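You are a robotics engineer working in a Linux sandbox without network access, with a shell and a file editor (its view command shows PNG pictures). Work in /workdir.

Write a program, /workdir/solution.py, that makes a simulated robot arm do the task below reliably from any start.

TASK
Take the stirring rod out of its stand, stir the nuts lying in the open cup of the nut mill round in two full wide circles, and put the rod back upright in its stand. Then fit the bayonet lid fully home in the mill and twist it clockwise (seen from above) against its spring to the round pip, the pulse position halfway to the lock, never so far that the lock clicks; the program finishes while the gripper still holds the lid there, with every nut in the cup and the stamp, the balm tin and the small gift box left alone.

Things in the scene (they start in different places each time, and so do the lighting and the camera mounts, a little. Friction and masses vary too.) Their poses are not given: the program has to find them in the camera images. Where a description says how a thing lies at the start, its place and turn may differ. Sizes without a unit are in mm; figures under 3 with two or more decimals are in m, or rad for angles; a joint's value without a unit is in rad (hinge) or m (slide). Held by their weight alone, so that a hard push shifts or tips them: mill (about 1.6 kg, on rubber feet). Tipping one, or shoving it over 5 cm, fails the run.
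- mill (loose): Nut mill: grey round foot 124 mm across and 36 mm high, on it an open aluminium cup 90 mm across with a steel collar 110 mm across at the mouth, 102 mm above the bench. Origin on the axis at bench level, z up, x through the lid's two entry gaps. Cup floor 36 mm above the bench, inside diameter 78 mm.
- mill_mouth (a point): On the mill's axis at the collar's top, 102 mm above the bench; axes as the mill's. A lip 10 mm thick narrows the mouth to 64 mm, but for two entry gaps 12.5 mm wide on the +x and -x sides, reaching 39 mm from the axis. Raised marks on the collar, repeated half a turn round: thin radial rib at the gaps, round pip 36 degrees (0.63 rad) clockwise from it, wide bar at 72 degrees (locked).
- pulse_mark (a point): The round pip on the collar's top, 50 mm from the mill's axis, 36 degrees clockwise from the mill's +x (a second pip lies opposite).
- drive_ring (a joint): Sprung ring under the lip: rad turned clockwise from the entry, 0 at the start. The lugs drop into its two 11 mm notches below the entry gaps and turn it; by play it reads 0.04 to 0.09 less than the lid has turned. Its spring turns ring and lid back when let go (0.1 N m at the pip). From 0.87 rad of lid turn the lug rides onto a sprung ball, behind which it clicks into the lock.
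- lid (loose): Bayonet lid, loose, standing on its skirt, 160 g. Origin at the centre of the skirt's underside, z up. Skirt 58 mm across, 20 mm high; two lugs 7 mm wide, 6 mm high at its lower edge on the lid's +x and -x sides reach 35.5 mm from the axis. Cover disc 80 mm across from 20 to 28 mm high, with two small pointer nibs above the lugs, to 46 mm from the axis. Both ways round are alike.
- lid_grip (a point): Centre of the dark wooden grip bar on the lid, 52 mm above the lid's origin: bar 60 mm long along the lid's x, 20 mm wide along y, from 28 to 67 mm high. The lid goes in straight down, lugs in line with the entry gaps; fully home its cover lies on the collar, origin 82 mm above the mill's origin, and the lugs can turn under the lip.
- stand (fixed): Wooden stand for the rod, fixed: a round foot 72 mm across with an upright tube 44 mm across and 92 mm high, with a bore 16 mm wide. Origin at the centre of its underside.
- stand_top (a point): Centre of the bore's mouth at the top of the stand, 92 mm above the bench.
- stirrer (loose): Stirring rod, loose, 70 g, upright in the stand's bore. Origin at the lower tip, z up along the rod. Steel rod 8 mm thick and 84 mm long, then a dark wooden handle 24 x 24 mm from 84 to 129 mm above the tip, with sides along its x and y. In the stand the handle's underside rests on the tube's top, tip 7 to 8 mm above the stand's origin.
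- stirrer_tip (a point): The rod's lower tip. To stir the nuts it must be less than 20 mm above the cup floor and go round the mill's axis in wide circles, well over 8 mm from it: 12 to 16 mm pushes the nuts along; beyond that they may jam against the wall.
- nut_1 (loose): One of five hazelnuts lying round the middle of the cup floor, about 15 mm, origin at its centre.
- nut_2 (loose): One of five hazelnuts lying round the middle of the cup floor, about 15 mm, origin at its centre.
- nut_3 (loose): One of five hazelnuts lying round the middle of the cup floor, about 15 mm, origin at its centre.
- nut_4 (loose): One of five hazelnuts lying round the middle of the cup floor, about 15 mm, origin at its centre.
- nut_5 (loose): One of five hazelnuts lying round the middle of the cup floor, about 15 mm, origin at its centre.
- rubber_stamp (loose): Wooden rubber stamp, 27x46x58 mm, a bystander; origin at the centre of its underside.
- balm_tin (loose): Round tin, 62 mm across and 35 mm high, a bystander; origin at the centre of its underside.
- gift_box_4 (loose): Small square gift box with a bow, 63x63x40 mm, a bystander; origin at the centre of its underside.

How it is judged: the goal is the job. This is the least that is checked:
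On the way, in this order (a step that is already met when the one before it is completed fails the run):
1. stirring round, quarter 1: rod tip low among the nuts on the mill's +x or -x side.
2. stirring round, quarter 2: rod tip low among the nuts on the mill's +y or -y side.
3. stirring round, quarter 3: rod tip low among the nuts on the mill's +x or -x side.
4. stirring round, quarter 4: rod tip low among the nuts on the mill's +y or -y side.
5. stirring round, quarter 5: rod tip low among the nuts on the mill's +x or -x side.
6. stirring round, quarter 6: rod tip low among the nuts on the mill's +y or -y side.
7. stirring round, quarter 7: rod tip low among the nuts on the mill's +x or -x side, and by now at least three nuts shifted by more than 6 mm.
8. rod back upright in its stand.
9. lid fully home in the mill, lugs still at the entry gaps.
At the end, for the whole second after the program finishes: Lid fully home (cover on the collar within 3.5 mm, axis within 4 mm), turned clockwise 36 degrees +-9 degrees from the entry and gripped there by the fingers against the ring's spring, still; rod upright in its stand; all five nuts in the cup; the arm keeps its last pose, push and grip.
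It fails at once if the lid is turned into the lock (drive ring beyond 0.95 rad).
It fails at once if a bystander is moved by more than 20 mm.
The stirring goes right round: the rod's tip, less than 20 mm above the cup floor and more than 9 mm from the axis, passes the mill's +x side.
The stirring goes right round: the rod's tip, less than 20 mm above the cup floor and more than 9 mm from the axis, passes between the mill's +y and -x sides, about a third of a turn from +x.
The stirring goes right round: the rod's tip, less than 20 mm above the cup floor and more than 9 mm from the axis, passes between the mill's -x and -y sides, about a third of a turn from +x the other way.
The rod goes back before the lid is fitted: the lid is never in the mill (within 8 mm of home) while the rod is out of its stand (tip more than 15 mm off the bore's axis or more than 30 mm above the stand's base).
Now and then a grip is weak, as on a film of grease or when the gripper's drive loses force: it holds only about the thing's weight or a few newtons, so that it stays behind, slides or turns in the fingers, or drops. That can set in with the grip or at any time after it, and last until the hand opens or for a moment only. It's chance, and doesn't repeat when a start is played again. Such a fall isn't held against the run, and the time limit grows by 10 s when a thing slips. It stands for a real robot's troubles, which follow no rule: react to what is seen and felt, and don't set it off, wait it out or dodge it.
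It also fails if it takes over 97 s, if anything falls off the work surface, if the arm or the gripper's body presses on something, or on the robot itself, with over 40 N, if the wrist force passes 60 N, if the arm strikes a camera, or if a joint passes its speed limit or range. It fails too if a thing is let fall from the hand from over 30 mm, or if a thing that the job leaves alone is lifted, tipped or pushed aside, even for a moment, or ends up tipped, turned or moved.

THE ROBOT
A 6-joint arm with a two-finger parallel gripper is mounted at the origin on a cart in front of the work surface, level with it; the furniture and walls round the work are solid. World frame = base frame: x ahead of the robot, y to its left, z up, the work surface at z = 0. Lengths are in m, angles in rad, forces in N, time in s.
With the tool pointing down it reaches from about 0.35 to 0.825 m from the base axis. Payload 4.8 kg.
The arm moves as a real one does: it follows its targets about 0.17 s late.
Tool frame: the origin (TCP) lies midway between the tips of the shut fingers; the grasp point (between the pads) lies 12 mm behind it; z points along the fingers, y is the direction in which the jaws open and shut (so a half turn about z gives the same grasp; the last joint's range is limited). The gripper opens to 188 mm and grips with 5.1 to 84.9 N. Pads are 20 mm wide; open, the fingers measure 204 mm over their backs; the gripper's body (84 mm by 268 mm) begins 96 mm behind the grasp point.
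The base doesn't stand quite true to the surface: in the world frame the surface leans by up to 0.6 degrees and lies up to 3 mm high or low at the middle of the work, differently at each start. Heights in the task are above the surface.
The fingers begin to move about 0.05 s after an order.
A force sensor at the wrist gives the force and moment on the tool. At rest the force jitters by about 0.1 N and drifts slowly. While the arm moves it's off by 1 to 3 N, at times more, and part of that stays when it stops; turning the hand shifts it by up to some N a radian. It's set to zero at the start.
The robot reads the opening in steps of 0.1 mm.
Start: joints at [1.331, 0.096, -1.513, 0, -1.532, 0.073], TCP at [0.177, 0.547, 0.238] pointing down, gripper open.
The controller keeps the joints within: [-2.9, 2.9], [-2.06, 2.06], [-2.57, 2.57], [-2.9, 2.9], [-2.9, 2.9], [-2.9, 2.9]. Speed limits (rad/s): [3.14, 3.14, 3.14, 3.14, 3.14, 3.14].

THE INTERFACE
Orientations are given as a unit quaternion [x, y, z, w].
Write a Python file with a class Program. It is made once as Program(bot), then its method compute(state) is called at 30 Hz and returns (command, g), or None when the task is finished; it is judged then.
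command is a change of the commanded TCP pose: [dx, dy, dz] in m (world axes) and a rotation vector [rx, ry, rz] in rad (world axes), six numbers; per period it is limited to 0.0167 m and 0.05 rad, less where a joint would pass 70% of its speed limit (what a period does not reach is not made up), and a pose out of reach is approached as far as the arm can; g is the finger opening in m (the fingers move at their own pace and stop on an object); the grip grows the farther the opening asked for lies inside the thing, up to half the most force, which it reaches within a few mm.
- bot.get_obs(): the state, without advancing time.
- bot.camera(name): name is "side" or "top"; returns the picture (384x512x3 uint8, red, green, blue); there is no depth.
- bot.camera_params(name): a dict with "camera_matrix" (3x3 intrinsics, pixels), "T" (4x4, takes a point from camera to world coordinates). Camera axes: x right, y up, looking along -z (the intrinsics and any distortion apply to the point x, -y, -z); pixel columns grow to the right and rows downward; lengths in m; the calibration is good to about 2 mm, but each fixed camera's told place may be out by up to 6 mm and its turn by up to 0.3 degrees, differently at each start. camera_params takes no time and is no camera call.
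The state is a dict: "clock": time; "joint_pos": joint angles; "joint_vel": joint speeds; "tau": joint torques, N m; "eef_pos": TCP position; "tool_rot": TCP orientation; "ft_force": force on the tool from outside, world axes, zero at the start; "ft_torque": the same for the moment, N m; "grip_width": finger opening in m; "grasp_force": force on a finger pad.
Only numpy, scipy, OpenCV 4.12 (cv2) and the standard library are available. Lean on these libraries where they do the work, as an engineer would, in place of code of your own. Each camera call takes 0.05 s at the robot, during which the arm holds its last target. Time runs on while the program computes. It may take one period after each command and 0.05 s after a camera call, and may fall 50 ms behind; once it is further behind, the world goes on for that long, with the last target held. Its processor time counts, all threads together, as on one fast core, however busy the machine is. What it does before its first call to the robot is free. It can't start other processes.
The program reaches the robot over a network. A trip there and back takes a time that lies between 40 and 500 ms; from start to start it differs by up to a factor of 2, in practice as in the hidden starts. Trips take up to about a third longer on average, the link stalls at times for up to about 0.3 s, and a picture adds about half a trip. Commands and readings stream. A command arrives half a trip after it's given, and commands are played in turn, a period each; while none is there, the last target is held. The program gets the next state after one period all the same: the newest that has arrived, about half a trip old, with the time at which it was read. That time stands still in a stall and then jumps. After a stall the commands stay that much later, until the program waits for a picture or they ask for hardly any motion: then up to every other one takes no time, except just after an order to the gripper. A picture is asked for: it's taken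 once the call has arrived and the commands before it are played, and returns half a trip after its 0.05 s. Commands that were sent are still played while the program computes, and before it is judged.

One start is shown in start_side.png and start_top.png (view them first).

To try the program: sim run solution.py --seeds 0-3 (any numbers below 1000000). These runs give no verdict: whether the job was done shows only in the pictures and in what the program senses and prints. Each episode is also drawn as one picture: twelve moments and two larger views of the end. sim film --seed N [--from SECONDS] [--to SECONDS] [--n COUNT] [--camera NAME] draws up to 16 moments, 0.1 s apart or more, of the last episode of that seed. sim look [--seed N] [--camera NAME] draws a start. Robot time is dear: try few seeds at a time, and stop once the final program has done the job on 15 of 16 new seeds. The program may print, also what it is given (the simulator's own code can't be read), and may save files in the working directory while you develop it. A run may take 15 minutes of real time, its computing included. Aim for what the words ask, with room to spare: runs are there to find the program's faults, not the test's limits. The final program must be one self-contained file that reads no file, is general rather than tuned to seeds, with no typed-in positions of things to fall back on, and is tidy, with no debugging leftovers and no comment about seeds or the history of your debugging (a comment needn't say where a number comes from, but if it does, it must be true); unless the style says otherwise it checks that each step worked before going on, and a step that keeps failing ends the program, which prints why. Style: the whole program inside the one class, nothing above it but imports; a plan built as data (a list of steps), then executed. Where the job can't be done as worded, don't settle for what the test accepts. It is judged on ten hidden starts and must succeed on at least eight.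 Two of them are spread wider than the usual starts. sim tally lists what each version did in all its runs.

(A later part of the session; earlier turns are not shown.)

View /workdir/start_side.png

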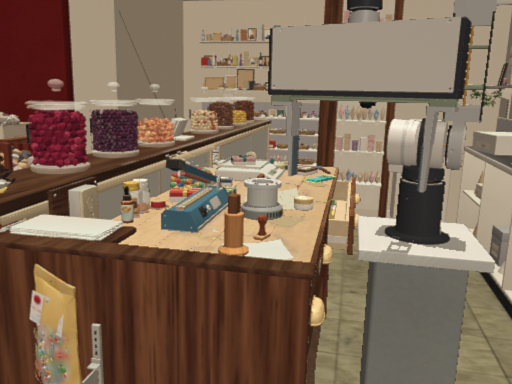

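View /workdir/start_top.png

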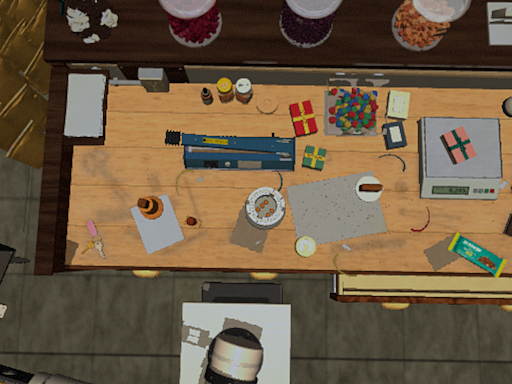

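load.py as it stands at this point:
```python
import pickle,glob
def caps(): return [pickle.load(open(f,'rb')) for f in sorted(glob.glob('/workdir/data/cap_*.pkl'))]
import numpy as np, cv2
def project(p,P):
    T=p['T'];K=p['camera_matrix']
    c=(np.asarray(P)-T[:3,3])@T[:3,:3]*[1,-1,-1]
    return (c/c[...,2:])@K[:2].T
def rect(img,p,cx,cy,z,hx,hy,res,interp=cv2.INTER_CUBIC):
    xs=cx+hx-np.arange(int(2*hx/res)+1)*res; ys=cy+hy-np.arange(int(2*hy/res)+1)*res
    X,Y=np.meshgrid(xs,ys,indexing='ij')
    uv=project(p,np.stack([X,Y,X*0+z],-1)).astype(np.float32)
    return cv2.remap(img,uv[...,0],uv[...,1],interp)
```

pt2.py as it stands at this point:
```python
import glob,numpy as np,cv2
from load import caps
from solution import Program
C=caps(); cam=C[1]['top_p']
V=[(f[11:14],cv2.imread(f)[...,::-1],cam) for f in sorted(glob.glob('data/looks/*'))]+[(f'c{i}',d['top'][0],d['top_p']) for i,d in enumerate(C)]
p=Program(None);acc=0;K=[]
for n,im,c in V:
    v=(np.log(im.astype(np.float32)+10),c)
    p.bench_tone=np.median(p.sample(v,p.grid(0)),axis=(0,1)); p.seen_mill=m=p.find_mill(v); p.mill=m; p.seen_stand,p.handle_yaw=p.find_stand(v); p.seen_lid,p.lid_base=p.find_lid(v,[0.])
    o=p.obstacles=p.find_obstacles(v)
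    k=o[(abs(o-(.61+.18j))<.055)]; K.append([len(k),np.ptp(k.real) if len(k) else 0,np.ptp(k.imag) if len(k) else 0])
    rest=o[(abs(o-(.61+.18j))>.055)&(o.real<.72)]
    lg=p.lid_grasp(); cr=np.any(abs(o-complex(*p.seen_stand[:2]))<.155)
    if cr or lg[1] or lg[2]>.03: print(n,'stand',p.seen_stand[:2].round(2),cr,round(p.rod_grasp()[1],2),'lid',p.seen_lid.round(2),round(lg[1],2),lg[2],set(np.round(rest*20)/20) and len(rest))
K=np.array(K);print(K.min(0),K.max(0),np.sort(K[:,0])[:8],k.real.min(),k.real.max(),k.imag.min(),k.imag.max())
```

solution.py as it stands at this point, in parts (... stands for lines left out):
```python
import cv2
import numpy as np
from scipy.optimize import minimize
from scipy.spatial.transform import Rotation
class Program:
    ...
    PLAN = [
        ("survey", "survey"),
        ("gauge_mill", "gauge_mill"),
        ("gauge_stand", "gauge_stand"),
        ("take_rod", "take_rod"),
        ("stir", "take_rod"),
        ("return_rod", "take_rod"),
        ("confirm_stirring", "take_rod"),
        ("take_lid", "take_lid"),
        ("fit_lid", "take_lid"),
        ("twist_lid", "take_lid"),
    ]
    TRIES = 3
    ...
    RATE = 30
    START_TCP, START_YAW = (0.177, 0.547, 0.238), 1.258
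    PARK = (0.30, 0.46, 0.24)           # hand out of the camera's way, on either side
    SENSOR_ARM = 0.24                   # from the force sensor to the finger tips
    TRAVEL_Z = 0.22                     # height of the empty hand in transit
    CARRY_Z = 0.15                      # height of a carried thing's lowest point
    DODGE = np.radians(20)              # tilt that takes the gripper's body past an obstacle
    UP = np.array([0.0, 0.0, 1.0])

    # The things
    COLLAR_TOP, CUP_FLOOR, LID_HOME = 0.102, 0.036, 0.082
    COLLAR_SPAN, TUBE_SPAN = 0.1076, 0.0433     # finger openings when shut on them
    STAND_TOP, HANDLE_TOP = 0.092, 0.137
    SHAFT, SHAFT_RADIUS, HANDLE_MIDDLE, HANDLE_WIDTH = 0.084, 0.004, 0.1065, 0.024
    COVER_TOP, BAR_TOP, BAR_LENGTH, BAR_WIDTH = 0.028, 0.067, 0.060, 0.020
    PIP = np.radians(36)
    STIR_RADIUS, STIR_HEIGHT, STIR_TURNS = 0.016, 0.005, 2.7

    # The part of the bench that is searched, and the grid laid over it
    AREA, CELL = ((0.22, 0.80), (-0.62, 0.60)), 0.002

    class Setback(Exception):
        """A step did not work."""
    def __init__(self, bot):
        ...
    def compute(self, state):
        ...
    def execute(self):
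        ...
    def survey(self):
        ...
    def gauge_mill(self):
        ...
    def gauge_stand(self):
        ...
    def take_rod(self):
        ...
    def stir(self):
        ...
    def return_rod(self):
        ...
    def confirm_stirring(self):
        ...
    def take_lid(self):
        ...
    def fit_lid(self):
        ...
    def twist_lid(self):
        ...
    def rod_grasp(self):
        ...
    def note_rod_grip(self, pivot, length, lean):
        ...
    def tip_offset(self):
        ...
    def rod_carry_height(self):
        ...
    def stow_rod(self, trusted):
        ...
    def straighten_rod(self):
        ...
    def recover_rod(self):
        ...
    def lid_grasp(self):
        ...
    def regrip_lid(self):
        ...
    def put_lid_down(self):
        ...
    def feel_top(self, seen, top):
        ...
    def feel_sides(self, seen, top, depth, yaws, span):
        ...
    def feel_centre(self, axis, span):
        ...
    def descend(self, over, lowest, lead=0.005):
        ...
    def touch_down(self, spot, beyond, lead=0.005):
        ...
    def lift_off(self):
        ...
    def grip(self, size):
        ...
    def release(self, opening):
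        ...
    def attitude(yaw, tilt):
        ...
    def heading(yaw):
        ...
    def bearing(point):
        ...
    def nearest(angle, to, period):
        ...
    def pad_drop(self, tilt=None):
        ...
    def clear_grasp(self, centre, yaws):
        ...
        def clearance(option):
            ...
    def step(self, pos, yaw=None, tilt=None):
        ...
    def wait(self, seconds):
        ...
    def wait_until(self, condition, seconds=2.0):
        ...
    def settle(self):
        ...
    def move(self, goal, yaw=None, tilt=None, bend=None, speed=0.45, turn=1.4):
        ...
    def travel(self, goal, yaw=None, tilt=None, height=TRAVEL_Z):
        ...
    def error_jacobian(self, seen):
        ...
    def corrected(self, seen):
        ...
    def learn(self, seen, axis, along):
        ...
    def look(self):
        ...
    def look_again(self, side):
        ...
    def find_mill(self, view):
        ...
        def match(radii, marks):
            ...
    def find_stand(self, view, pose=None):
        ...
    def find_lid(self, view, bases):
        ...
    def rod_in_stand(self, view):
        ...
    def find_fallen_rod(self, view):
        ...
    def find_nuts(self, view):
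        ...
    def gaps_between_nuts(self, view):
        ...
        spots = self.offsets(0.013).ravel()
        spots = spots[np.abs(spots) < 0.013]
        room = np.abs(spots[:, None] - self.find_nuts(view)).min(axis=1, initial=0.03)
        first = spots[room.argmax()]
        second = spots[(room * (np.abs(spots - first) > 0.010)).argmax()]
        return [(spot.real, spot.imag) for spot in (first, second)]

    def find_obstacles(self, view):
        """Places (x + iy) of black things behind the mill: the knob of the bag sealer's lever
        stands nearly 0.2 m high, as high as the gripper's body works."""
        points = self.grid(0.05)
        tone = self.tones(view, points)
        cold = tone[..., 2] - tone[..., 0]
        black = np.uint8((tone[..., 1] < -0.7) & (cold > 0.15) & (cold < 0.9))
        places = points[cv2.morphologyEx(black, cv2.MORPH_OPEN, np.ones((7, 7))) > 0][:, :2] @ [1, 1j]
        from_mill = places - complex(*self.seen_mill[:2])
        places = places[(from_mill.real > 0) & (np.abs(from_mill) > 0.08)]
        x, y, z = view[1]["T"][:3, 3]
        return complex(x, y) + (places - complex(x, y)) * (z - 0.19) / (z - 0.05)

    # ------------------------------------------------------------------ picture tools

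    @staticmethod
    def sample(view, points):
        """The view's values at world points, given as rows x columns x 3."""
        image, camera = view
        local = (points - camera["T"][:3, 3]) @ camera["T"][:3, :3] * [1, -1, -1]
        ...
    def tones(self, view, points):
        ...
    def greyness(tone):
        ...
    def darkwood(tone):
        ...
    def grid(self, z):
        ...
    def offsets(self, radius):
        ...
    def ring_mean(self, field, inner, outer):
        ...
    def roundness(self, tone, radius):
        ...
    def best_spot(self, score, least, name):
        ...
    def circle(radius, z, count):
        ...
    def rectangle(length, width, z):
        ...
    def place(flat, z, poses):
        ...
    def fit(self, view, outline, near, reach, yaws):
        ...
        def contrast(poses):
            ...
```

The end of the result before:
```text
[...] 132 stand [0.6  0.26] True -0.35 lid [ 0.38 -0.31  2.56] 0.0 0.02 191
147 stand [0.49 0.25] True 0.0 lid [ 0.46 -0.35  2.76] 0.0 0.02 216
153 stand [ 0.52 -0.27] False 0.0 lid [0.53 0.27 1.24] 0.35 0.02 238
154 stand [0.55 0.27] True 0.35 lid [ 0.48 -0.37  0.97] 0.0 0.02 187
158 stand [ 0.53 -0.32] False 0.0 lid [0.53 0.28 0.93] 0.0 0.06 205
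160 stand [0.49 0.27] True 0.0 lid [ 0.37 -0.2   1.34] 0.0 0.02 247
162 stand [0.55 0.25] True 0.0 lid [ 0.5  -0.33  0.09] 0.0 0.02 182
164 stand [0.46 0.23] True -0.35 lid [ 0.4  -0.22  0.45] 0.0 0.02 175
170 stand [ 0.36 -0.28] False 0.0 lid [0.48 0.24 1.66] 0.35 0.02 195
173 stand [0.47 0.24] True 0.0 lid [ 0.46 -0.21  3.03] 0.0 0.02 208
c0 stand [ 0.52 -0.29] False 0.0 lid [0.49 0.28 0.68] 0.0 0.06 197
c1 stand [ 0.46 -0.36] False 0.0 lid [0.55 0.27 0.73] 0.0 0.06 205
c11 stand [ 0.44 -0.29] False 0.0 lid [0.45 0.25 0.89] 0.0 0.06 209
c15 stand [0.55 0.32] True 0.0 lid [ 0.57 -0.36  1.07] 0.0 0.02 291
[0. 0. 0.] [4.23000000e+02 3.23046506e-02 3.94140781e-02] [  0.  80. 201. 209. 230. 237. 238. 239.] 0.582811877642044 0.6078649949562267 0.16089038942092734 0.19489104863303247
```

```bash
cd /workdir; cat > pt3.py <<'E'
import glob,numpy as np,cv2
from load import caps
from solution import Program
C=caps(); cam=C[1]['top_p']
V=[(f[11:14],cv2.imread(f)[...,::-1],cam) for f in sorted(glob.glob('data/looks/*'))]+[(f'c{i}',d['top'][0],d['top_p']) for i,d in enumerate(C)]
p=Program(None);R=[]
for n,im,c in V:
    v=(np.log(im.astype(np.float32)+10),c)
    p.bench_tone=np.median(p.sample(v,p.grid(0)),axis=(0,1))
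    g=p.grid(.19); t=p.tones(v,g); s=p.ring_mean(-t[...,0]-t[...,1]-t[...,2],0,.012)*(np.hypot(g[...,0]-.6,g[...,1]-.185)<.04)
    i=np.unravel_index(s.argmax(),s.shape); k=t[i[0]-4:i[0]+5,i[1]-4:i[1]+5].reshape(-1,3)
    R.append([k[:,1].mean(),k[:,1].max(),(k[:,2]-k[:,0]).min(),(k[:,2]-k[:,0]).mean(),(k[:,2]-k[:,0]).max()])
R=np.array(R).round(2)
for j in range(5): print(np.sort(R[:,j])[[0,1,2,48,-3,-2,-1]])
E
python3 pt3.py
```

```text
[-1.5  -1.47 -1.46 -1.24 -0.8  -0.79 -0.64]
[-1.28 -1.27 -1.25 -1.07 -0.71 -0.7  -0.55]
[0.09 0.12 0.12 0.44 0.6  0.62 0.63]
[0.18 0.19 0.19 0.53 0.71 0.72 0.73]
[0.24 0.25 0.26 0.76 1.15 1.19 1.21]
```

```bash
cd /workdir; sed -i 's/R.append(\[k\[:,1\].mean(),/R.append([k[:,1].max()\/np.percentile(t[...,1],1),/' pt3.py; python3 pt3.py
python3 - <<'E'
s=open('solution.py').read()
a="black = np.uint8((tone[..., 1] < -0.7) & (cold > 0.15) & (cold < 0.9))"
assert a in s
s=s.replace(a,"dark = tone[..., 1] < 0.45 * np.percentile(tone[..., 1], 1)\n        black = np.uint8(dark & (cold > 0.05) & (cold < 1.0))")
open('solution.py','w').write(s)
E
python3 pt2.py
```

```text
[0.38 0.45 0.49 0.62 0.68 0.71 0.71]
[-1.28 -1.27 -1.25 -1.07 -0.71 -0.7  -0.55]
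[0.09 0.12 0.12 0.44 0.6  0.62 0.63]
[0.18 0.19 0.19 0.53 0.71 0.72 0.73]
[0.24 0.25 0.26 0.76 1.15 1.19 1.21]
102 stand [0.48 0.22] True 0.0 lid [ 0.54 -0.33  0.13] 0.0 0.02 1280
111 stand [0.54 0.3 ] True 0.0 lid [ 0.58 -0.24  0.16] 0.0 0.02 202
113 stand [ 0.4  -0.19] True 0.0 lid [0.45 0.33 0.19] 0.0 0.02 1247
114 stand [0.41 0.16] True 0.0 lid [ 0.43 -0.16  2.19] 0.0 0.02 198
116 stand [0.46 0.3 ] True 0.0 lid [ 0.49 -0.29  1.37] 0.0 0.02 1239
118 stand [0.45 0.26] True 0.0 lid [ 0.41 -0.36  2.6 ] 0.0 0.02 184
121 stand [ 0.58 -0.22] False 0.0 lid [0.48 0.32 0.88] 0.0 0.06 240
123 stand [ 0.48 -0.28] False 0.0 lid [0.55 0.29 1.29] 0.0 0.06 207
126 stand [0.46 0.28] True 0.0 lid [ 0.43 -0.41  0.94] 0.0 0.02 226
129 stand [ 0.44 -0.23] False 0.0 lid [0.6  0.26 0.24] 0.35 0.06 213
131 stand [0.51 0.28] True 0.0 lid [ 0.38 -0.24  1.47] 0.0 0.02 212
132 stand [0.6  0.26] True -0.35 lid [ 0.38 -0.31  2.56] 0.0 0.02 202
133 stand [ 0.44 -0.35] False 0.0 lid [0.55 0.39 0.97] -0.35 0.06 918
135 stand [ 0.49 -0.38] True 0.0 lid [0.6  0.33 1.07] 0.0 0.02 363
146 stand [ 0.49 -0.41] True 0.0 lid [0.49 0.35 2.79] 0.0 0.02 1690
147 stand [0.49 0.25] True 0.0 lid [ 0.46 -0.35  2.76] 0.0 0.02 239
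153 stand [ 0.52 -0.27] False 0.0 lid [0.53 0.27 1.24] 0.35 0.02 252
154 stand [0.55 0.27] True 0.35 lid [ 0.48 -0.37  0.97] 0.0 0.02 200
158 stand [ 0.53 -0.32] True 0.0 lid [0.53 0.28 0.93] 0.0 0.06 512
160 stand [0.49 0.27] True 0.0 lid [ 0.37 -0.2   1.34] 0.0 0.02 209
162 stand [0.55 0.25] True 0.0 lid [ 0.5  -0.33  0.09] 0.0 0.02 197
164 stand [0.46 0.23] True -0.35 lid [ 0.4  -0.22  0.45] 0.0 0.02 175
169 stand [0.44 0.29] False 0.0 lid [ 0.45 -0.16  2.64] 0.0 0.06 3450
170 stand [ 0.36 -0.28] False 0.0 lid [0.48 0.24 1.66] 0.35 0.02 205
172 stand [ 0.41 -0.14] False 0.0 lid [0.6  0.39 2.55] -0.35 0.06 310
173 stand [0.47 0.24] True 0.0 lid [ 0.46 -0.21  3.03] 0.0 0.02 218
c0 stand [ 0.52 -0.29] False 0.0 lid [0.49 0.28 0.68] 0.0 0.06 226
c1 stand [ 0.46 -0.36] False 0.0 lid [0.55 0.27 0.73] 0.0 0.06 238
c11 stand [ 0.44 -0.29] False 0.0 lid [0.45 0.25 0.89] 0.0 0.06 389
c15 stand [0.55 0.32] True 0.0 lid [ 0.57 -0.36  1.07] 0.0 0.02 1783
[0. 0. 0.] [4.20000000e+02 8.06197052e-02 5.73295681e-02] [  0. 146. 275. 297. 306. 309. 309. 310.] 0.5810223692624594 0.6132335200949801 0.15910088104134287 0.19489104863303247
```

```bash
cd /workdir; python3 - <<'E'
s=open('solution.py').read()
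i=s.index("    def find_obstacles"); j=s.index("    # ------------------------------------------------------------------ picture tools")
s=s[:i]+'''    def find_obstacles(self, view):
        """Places (x + iy) under the raised end of the bag sealer's lever, which stands as high as
        the gripper's body works: its black knob, and the blue arm that leads off from it."""
        points = self.grid(self.LEVER_TOP)
        places = points[..., :2] @ [1, 1j]
        red, _, blue = np.moveaxis(self.tones(view, points), -1, 0)
        blackness = self.ring_mean(np.minimum(-red, -2 * blue) * (blue > red + 0.05), 0, 0.015)
        behind_mill = (places.real - self.seen_mill[0] > 0.05) & (places.real < self.AREA[0][1] - 0.07)
        knob = places.flat[np.argmax(blackness * behind_mill)]
        arm = np.sum((places - knob) * (np.abs(places - knob) < 0.04) * np.maximum(blue - red - 0.8, 0))
        along, across = np.meshgrid(np.arange(-0.020, 0.071, 0.005), np.arange(-0.020, 0.021, 0.005))
        return knob + (along + 1j * across).ravel() * np.exp(1j * np.angle(arm))

'''+s[j:]
s=s.replace("    PIP = np.radians(36)\n","    LEVER_TOP = 0.19\n    PIP = np.radians(36)\n")
open('solution.py','w').write(s)
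s=open('pt2.py').read()
s=s.replace("k=o[(abs(o-(.61+.18j))<.055)]; K.append([len(k),np.ptp(k.real) if len(k) else 0,np.ptp(k.imag) if len(k) else 0])","k=o.reshape(9,-1); K.append([k[4,4].real,k[4,4].imag,np.degrees(np.angle(k[4,5]-k[4,4]))])")
open('pt2.py','w').write(s)
E
python3 pt2.py
```

```text
102 stand [0.48 0.22] True 0.0 lid [ 0.54 -0.33  0.13] 0.0 0.02 48
103 stand [ 0.44 -0.26] False 0.0 lid [0.51 0.36 0.56] 0.0 0.06 4
111 stand [0.54 0.3 ] True 0.0 lid [ 0.58 -0.24  0.16] 0.0 0.02 49
116 stand [0.46 0.3 ] True 0.0 lid [ 0.49 -0.29  1.37] 0.0 0.02 2
118 stand [0.45 0.26] True 0.0 lid [ 0.41 -0.36  2.6 ] 0.0 0.02 22
121 stand [ 0.58 -0.22] False 0.0 lid [0.48 0.32 0.88] 0.0 0.06 2
124 stand [0.51 0.33] True 0.0 lid [ 0.46 -0.38  2.93] 0.0 0.02 67
126 stand [0.46 0.28] True 0.0 lid [ 0.43 -0.41  0.94] 0.0 0.02 set()
129 stand [ 0.44 -0.23] False 0.0 lid [0.6  0.26 0.24] 0.35 0.06 7
131 stand [0.51 0.28] True 0.0 lid [ 0.38 -0.24  1.47] 0.0 0.02 52
132 stand [0.6  0.26] True -0.35 lid [ 0.38 -0.31  2.56] 0.0 0.02 6
147 stand [0.49 0.25] True 0.0 lid [ 0.46 -0.35  2.76] 0.0 0.02 7
153 stand [ 0.52 -0.27] False 0.0 lid [0.53 0.27 1.24] 0.0 0.06 set()
154 stand [0.55 0.27] True 0.35 lid [ 0.48 -0.37  0.97] 0.0 0.02 5
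158 stand [ 0.53 -0.32] False 0.0 lid [0.53 0.28 0.93] 0.0 0.06 11
160 stand [0.49 0.27] True 0.0 lid [ 0.37 -0.2   1.34] 0.0 0.02 29
162 stand [0.55 0.25] True 0.0 lid [ 0.5  -0.33  0.09] 0.0 0.02 56
164 stand [0.46 0.23] True 0.0 lid [ 0.4  -0.22  0.45] 0.0 0.02 24
170 stand [ 0.36 -0.28] False 0.0 lid [0.48 0.24 1.66] 0.0 0.06 9
173 stand [0.47 0.24] True 0.0 lid [ 0.46 -0.21  3.03] 0.0 0.02 29
c0 stand [ 0.52 -0.29] False 0.0 lid [0.49 0.28 0.68] 0.0 0.06 44
c1 stand [ 0.46 -0.36] False 0.0 lid [0.55 0.27 0.73] 0.0 0.06 55
c11 stand [ 0.44 -0.29] False 0.0 lid [0.45 0.25 0.89] 0.0 0.06 38
c15 stand [0.55 0.32] True 0.0 lid [ 0.57 -0.36  1.07] 0.0 0.02 49
[ 5.34000000e-01  8.80000000e-02 -1.06072993e+02] [0.632      0.488      5.88577897] [0.534 0.54  0.572 0.58  0.582 0.584 0.586 0.586] 0.5751923616863583 0.6162297997795524 0.1037735393056583 0.1942297997795528
```

```bash
cd /workdir; python3 - <<'E'
s=open('solution.py').read()
i=s.index("        blackness = self"); j=s.index("        along, across = np.meshgrid(np.arange(-0.020")
s=s[:i]+'''        blackness = self.ring_mean(np.minimum(-red, -2 * blue) * (blue > red + 0.05), 0, 0.015)
        sealer = (blue - 2 * red) > 0.6 * np.percentile(blue - 2 * red, 99)
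        sticks_out = np.interp(self.ring_mean(sealer, 0.030, 0.050), [0, 0.08, 0.3, 0.5], [0, 1, 1, 0])
        knob = places.flat[np.argmax(blackness * sticks_out * (places.real > self.seen_mill[0] + 0.05))]
        arm = np.sum((places - knob) * (np.abs(places - knob) < 0.035) * sealer)
'''+s[j:]
open('solution.py','w').write(s)
E
echo 'print([(V[i][0],k.round(3)) for i,k in enumerate(K) if abs(k[0]-.6)>.03 or abs(k[1]-.175)>.03 or abs(k[2]+90)>20])' >> pt2.py; python3 pt2.py | tail -8
```

```text
164 stand [0.46 0.23] True 0.0 lid [ 0.4  -0.22  0.45] 0.0 0.02 26
170 stand [ 0.36 -0.28] False 0.0 lid [0.48 0.24 1.66] 0.0 0.06 set()
c0 stand [ 0.52 -0.29] False 0.0 lid [0.49 0.28 0.68] 0.0 0.06 37
c1 stand [ 0.46 -0.36] False 0.0 lid [0.55 0.27 0.73] 0.0 0.06 55
c8 stand [0.41 0.24] True 0.0 lid [ 0.45 -0.25  1.32] 0.0 0.02 58
c11 stand [ 0.44 -0.29] False 0.0 lid [0.45 0.25 0.89] 0.0 0.06 38
[ 5.40000000e-01  8.80000000e-02 -1.74653667e+02] [  0.8          0.472      153.76141697] [0.54  0.582 0.584 0.586 0.586 0.588 0.588 0.588] 0.7490068438494579 0.8443241454933388 0.2748549428158979 0.32899315615054336
[('100', array([   0.8  ,    0.338, -151.753])), ('101', array([   0.604,    0.186, -120.909])), ('102', array([   0.61 ,    0.172, -113.993])), ('105', array([   0.614,    0.174, -136.212])), ('106', array([   0.606,    0.202, -132.575])), ('116', array([   0.794,    0.338, -131.193])), ('120', array([  0.614,   0.214, -90.375])), ('122', array([   0.618,    0.212, -101.147])), ('124', array([   0.586,    0.17 , -115.358])), ('125', array([  0.584,   0.448, 153.761])), ('126', array([   0.62 ,    0.206, -130.325])), ('130', array([   0.622,    0.204, -124.083])), ('131', array([   0.628,    0.17 , -134.414])), ('132', array([   0.626,    0.194, -122.335])), ('133', array([   0.776,    0.322, -115.623])), ('135', array([   0.628,    0.178, -110.729])), ('138', array([  0.776,   0.318, -19.52 ])), ('140', array([  0.614,   0.208, -91.151])), ('141', array([  0.594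,   0.212, -90.737])), ('142', array([   0.602,    0.204, -115.098])), ('144', array([   0.796,    0.336, -163.013])), ('145', array([   0.632,    0.192, -102.521])), ('147', array([  0.594,   0.212, -96.93 ])), ('149', array([   0.608,    0.186, -133.764])), ('155', array([  0.618,   0.206, -96.64 ])), ('158', array([   0.798,    0.33 , -133.506])), ('161', array([  0.592,   0.208, -86.979])), ('166', array([   0.622,    0.194, -123.757])), ('168', array([  0.62 ,   0.192, -68.926])), ('169', array([   0.6  ,    0.472, -174.654])), ('170', array([   0.63 ,    0.192, -137.083])), ('171', array([   0.794,    0.33 , -133.168])), ('173', array([  0.77 ,   0.31 , -22.828])), ('174', array([   0.588,    0.184, -125.07 ])), ('177', array([  0.54 ,   0.088, -30.495])), ('179', array([  0.618,   0.206, -93.173])), ('c5', array([   0.598,    0.168, -124.03 ])), ('c8', array([   0.602,    0.168, -145.328])), ('c14', array([  0.592,   0.18 , -67.989])), ('c15', array([ 0.772,  0.306, -9.383]))]
```

```bash
cd /workdir; python3 - <<'E'
s=open('solution.py').read()
i=s.index("        sealer = ("); j=s.index("        along, across = np.meshgrid(np.arange(-0.020")
s=s[:i]+'''        sealer = (blue - red > 0.7 * np.percentile(blue - red, 99)) & (red < -0.4)
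        sticks_out = np.interp(self.ring_mean(sealer, 0.030, 0.050), [0, 0.05, 0.3, 0.5], [0, 1, 1, 0])
        behind_mill = (places.real > self.seen_mill[0] + 0.05) & (places.real < self.AREA[0][1] - 0.07)
        knob = places.flat[np.argmax(blackness * sticks_out * behind_mill)]
        arm = np.sum((places - knob) * (np.abs(np.abs(places - knob) - 0.03) < 0.006) * sealer)
'''+s[j:]
open('solution.py','w').write(s)
E
sed -i 's/abs(k\[1\]-.175)>.03/abs(k[1]-.185)>.04/; s/abs(k\[0\]-.6)>.03/abs(k[0]-.605)>.035/' pt2.py; python3 pt2.py 
```

```text
102 stand [0.48 0.22] True 0.0 lid [ 0.54 -0.33  0.13] 0.0 0.02 48
103 stand [ 0.44 -0.26] False 0.0 lid [0.51 0.36 0.56] 0.0 0.06 5
111 stand [0.54 0.3 ] True 0.0 lid [ 0.58 -0.24  0.16] 0.0 0.02 49
116 stand [0.46 0.3 ] True 0.0 lid [ 0.49 -0.29  1.37] 0.0 0.02 2
118 stand [0.45 0.26] True 0.0 lid [ 0.41 -0.36  2.6 ] 0.0 0.02 23
121 stand [ 0.58 -0.22] False 0.0 lid [0.48 0.32 0.88] 0.0 0.06 2
124 stand [0.51 0.33] True 0.0 lid [ 0.46 -0.38  2.93] 0.0 0.02 67
126 stand [0.46 0.28] True 0.0 lid [ 0.43 -0.41  0.94] 0.0 0.02 set()
129 stand [ 0.44 -0.23] False 0.0 lid [0.6  0.26 0.24] 0.35 0.06 8
131 stand [0.51 0.28] True 0.0 lid [ 0.38 -0.24  1.47] 0.0 0.02 50
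132 stand [0.6  0.26] True -0.35 lid [ 0.38 -0.31  2.56] 0.0 0.02 5
147 stand [0.49 0.25] True 0.0 lid [ 0.46 -0.35  2.76] 0.0 0.02 7
153 stand [ 0.52 -0.27] False 0.0 lid [0.53 0.27 1.24] 0.0 0.06 set()
154 stand [0.55 0.27] True 0.35 lid [ 0.48 -0.37  0.97] 0.0 0.02 5
158 stand [ 0.53 -0.32] False 0.0 lid [0.53 0.28 0.93] 0.0 0.06 11
160 stand [0.49 0.27] True 0.0 lid [ 0.37 -0.2   1.34] 0.0 0.02 29
162 stand [0.55 0.25] True 0.0 lid [ 0.5  -0.33  0.09] 0.0 0.02 56
164 stand [0.46 0.23] True 0.0 lid [ 0.4  -0.22  0.45] 0.0 0.02 24
170 stand [ 0.36 -0.28] False 0.0 lid [0.48 0.24 1.66] 0.0 0.06 10
173 stand [0.47 0.24] True 0.0 lid [ 0.46 -0.21  3.03] 0.0 0.02 34
c0 stand [ 0.52 -0.29] False 0.0 lid [0.49 0.28 0.68] 0.0 0.06 45
c1 stand [ 0.46 -0.36] False 0.0 lid [0.55 0.27 0.73] 0.0 0.06 55
c11 stand [ 0.44 -0.29] False 0.0 lid [0.45 0.25 0.89] 0.0 0.06 38
c15 stand [0.55 0.32] True 0.0 lid [ 0.57 -0.36  1.07] 0.0 0.02 49
[ 5.34000000e-01  8.80000000e-02 -1.08378804e+02] [0.632      0.214      4.38399401] [0.534 0.54  0.582 0.586 0.586 0.588 0.588 0.588] 0.5740026645014831 0.6165648027960091 0.10345572291647816 0.19456480279600954
[('119', array([0.534, 0.1  , 4.384])), ('177', array([  0.54 ,   0.088, -27.145]))]
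```

```bash
cd /workdir; python3 - <<'E'
s=open('solution.py').read()
a="sticks_out = np.interp(self.ring_mean(sealer, 0.030, 0.050), [0, 0.05, 0.3, 0.5], [0, 1, 1, 0])"
s=s.replace(a,"""sticks_out = (np.minimum(self.ring_mean(sealer, 0.030, 0.050), 0.05)
                      * np.minimum(self.ring_mean(blue - red < 0.2, 0.026, 0.036), 0.6))""")
open('solution.py','w').write(s)
E
python3 pt2.py | tail -2; cat solution.py devtail.py > dev.py; sim run dev.py --seeds 129,132,154,170 | grep -v drawn
```

```text
[ 5.42000000e-01  9.00000000e-02 -1.08378804e+02] [  0.632        0.214      -42.03795563] [0.542 0.582 0.586 0.586 0.588 0.588 0.588 0.59 ] 0.5740026645014831 0.6165648027960091 0.10345572291647816 0.19456480279600954
[('177', array([  0.542,   0.09 , -42.038]))]
seed 129: ran (57.78 s, 0.4 s of it while the program computed)
  peaks (forces smoothed over 0.04 s; joint_speed as a share of its limit): {'wrist_N': 55.25, 'joint_speed': 0.47}
  printed:
    0.0:survey 0.0:gauge_mill [dz 1.8] data/log_1799217838508377680.pkl 11.7:gauge_stand [dz -0.8] 
      dmill [1.7698 1.4566] 1.8 dstand [0.8875 1.2451] 1.0 at [ 0.4366 -0.1022] [ 0.4459 -0.2534] [0.5891 0.2437 0.1915]
    21.8:take_rod 22.5:stir 28.2 s, stir: nothing was felt where it was expected
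    28.2:take_rod 28.2:recover_rod 28.2:straighten_rod tilt -1.8 [dz 3.2] 42.5:stir 43.2 s, stir: the thing slipped out of the fingers
    43.2:take_rod 43.2:recover_rod 50.7:stir 56.4 s, stir: nothing was felt where it was expected
    Stopping: stir keeps failing.
    WEAK stir 23.7 43.1083 24 0.0
    peak gauge_stand 14.1417 [-20.0686  23.1396  56.4497] qmax [1.3281 0.4594 2.0455 0.0313 1.5905 1.3221]
seed 132: ran (76.35 s, 0.31 s of it while the program computed)
  peaks (forces smoothed over 0.04 s; joint_speed as a share of its limit): {'wrist_N': 58.04, 'joint_speed': 0.74}
  printed:
    0.0:survey 0.0:gauge_mill [dz 3.0] data/log_1799217836627489004.pkl 11.1:gauge_stand [dz 3.1] 
      dmill [-4.6258  5.0089] 3.0 dstand [-5.514   3.9621] 2.0 at [ 0.4277 -0.0212] [0.5687 0.2352] [ 0.3695 -0.3577  2.5543]
    18.1:take_rod 20.1:stir 26.6 s, stir: nothing was felt where it was expected
    26.6:take_rod 26.6:recover_rod 26.6:straighten_rod tilt -20.1 [dz -0.2] 41.1:stir 47.5 s, stir: nothing was felt where it was expected
    47.5:take_rod 47.5:recover_rod 47.5:straighten_rod tilt -19.6 [dz 82.5] 55.9:straighten_rod tilt -22.4 [dz 0.3] 68.5:stir 74.9 s, stir: nothing was felt where it was expected
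    Stopping: stir keeps failing.
    peak gauge_stand 13.15 [-44.0867 -15.6854  36.6667] qmax [1.3295 0.4469 2.2549 0.4246 1.5628 1.7555]
seed 154: ran (68.98 s, 0.33 s of it while the program computed)
  peaks (forces smoothed over 0.04 s; joint_speed as a share of its limit): {'wrist_N': 21.35, 'joint_speed': 0.44}
  printed:
    0.0:survey 0.0:gauge_mill [dz -0.4] data/log_1799217841219662589.pkl 11.6:gauge_stand [dz 3.0] 
      dmill [ 6.8009 -1.886 ] -0.4 dstand [ 7.5175 -1.7171] -0.9 at [0.458  0.0472] [0.5432 0.2468] [ 0.472  -0.3913  0.9838]
    20.8:take_rod 21.4:stir 27.7 s, stir: nothing was felt where it was expected
    27.7:take_rod 27.7:recover_rod 27.7:straighten_rod tilt 18.7 [dz -0.1] 41.7:stir 48.5 s, stir: nothing was felt where it was expected
    48.5:take_rod 48.5:recover_rod 48.5:straighten_rod tilt 19.2 [dz 0.1] 61.6:stir 67.6 s, stir: nothing was felt where it was expected
    Stopping: stir keeps failing.
    peak gauge_stand 12.2167 [  0.0115   0.6547 -21.7252] qmax [1.3313 0.3989 2.0317 0.3121 1.7359 1.5381]
seed 170: ran (65.07 s, 1.07 s of it while the program computed)
  peaks (forces smoothed over 0.04 s; joint_speed as a share of its limit): {'wrist_N': 36.15, 'joint_speed': 0.73}
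  printed:
    0.0:survey 0.0:gauge_mill [dz 0.0] data/log_1799217840382585660.pkl 12.1:gauge_stand [dz 0.2] 
      dmill [ 0.2323 -5.0981] 0.0 dstand [ 1.5181 -4.3666] 0.2 at [ 0.4366 -0.1172] [ 0.342  -0.2975] [0.4489 0.2267 1.5898]
    22.6:take_rod 23.3:stir [dz 43.5] [dz 58.5] 35.4:return_rod [dz 0.0] 43.6:confirm_stirring 45.9:take_lid w 0.06 48.4:fit_lid [dz 24.2] 53.6:regrip_lid [dz -36.6] 59.1 s, fit_lid: the fingers did not close squarely on the thing
    59.1:take_lid 61.7 s, take_lid: no upright lid is to be seen
    61.7:take_lid 62.5 s, take_lid: no upright lid is to be seen
    62.5:take_lid 63.2 s, take_lid: no upright lid is to be seen
    Stopping: take_lid keeps failing.
    peak gauge_stand 14.3833 [ 9.1209 34.9637  3.8027] qmax [1.3313 0.4646 2.0473 0.0366 1.5812 2.0671]
4 run
```

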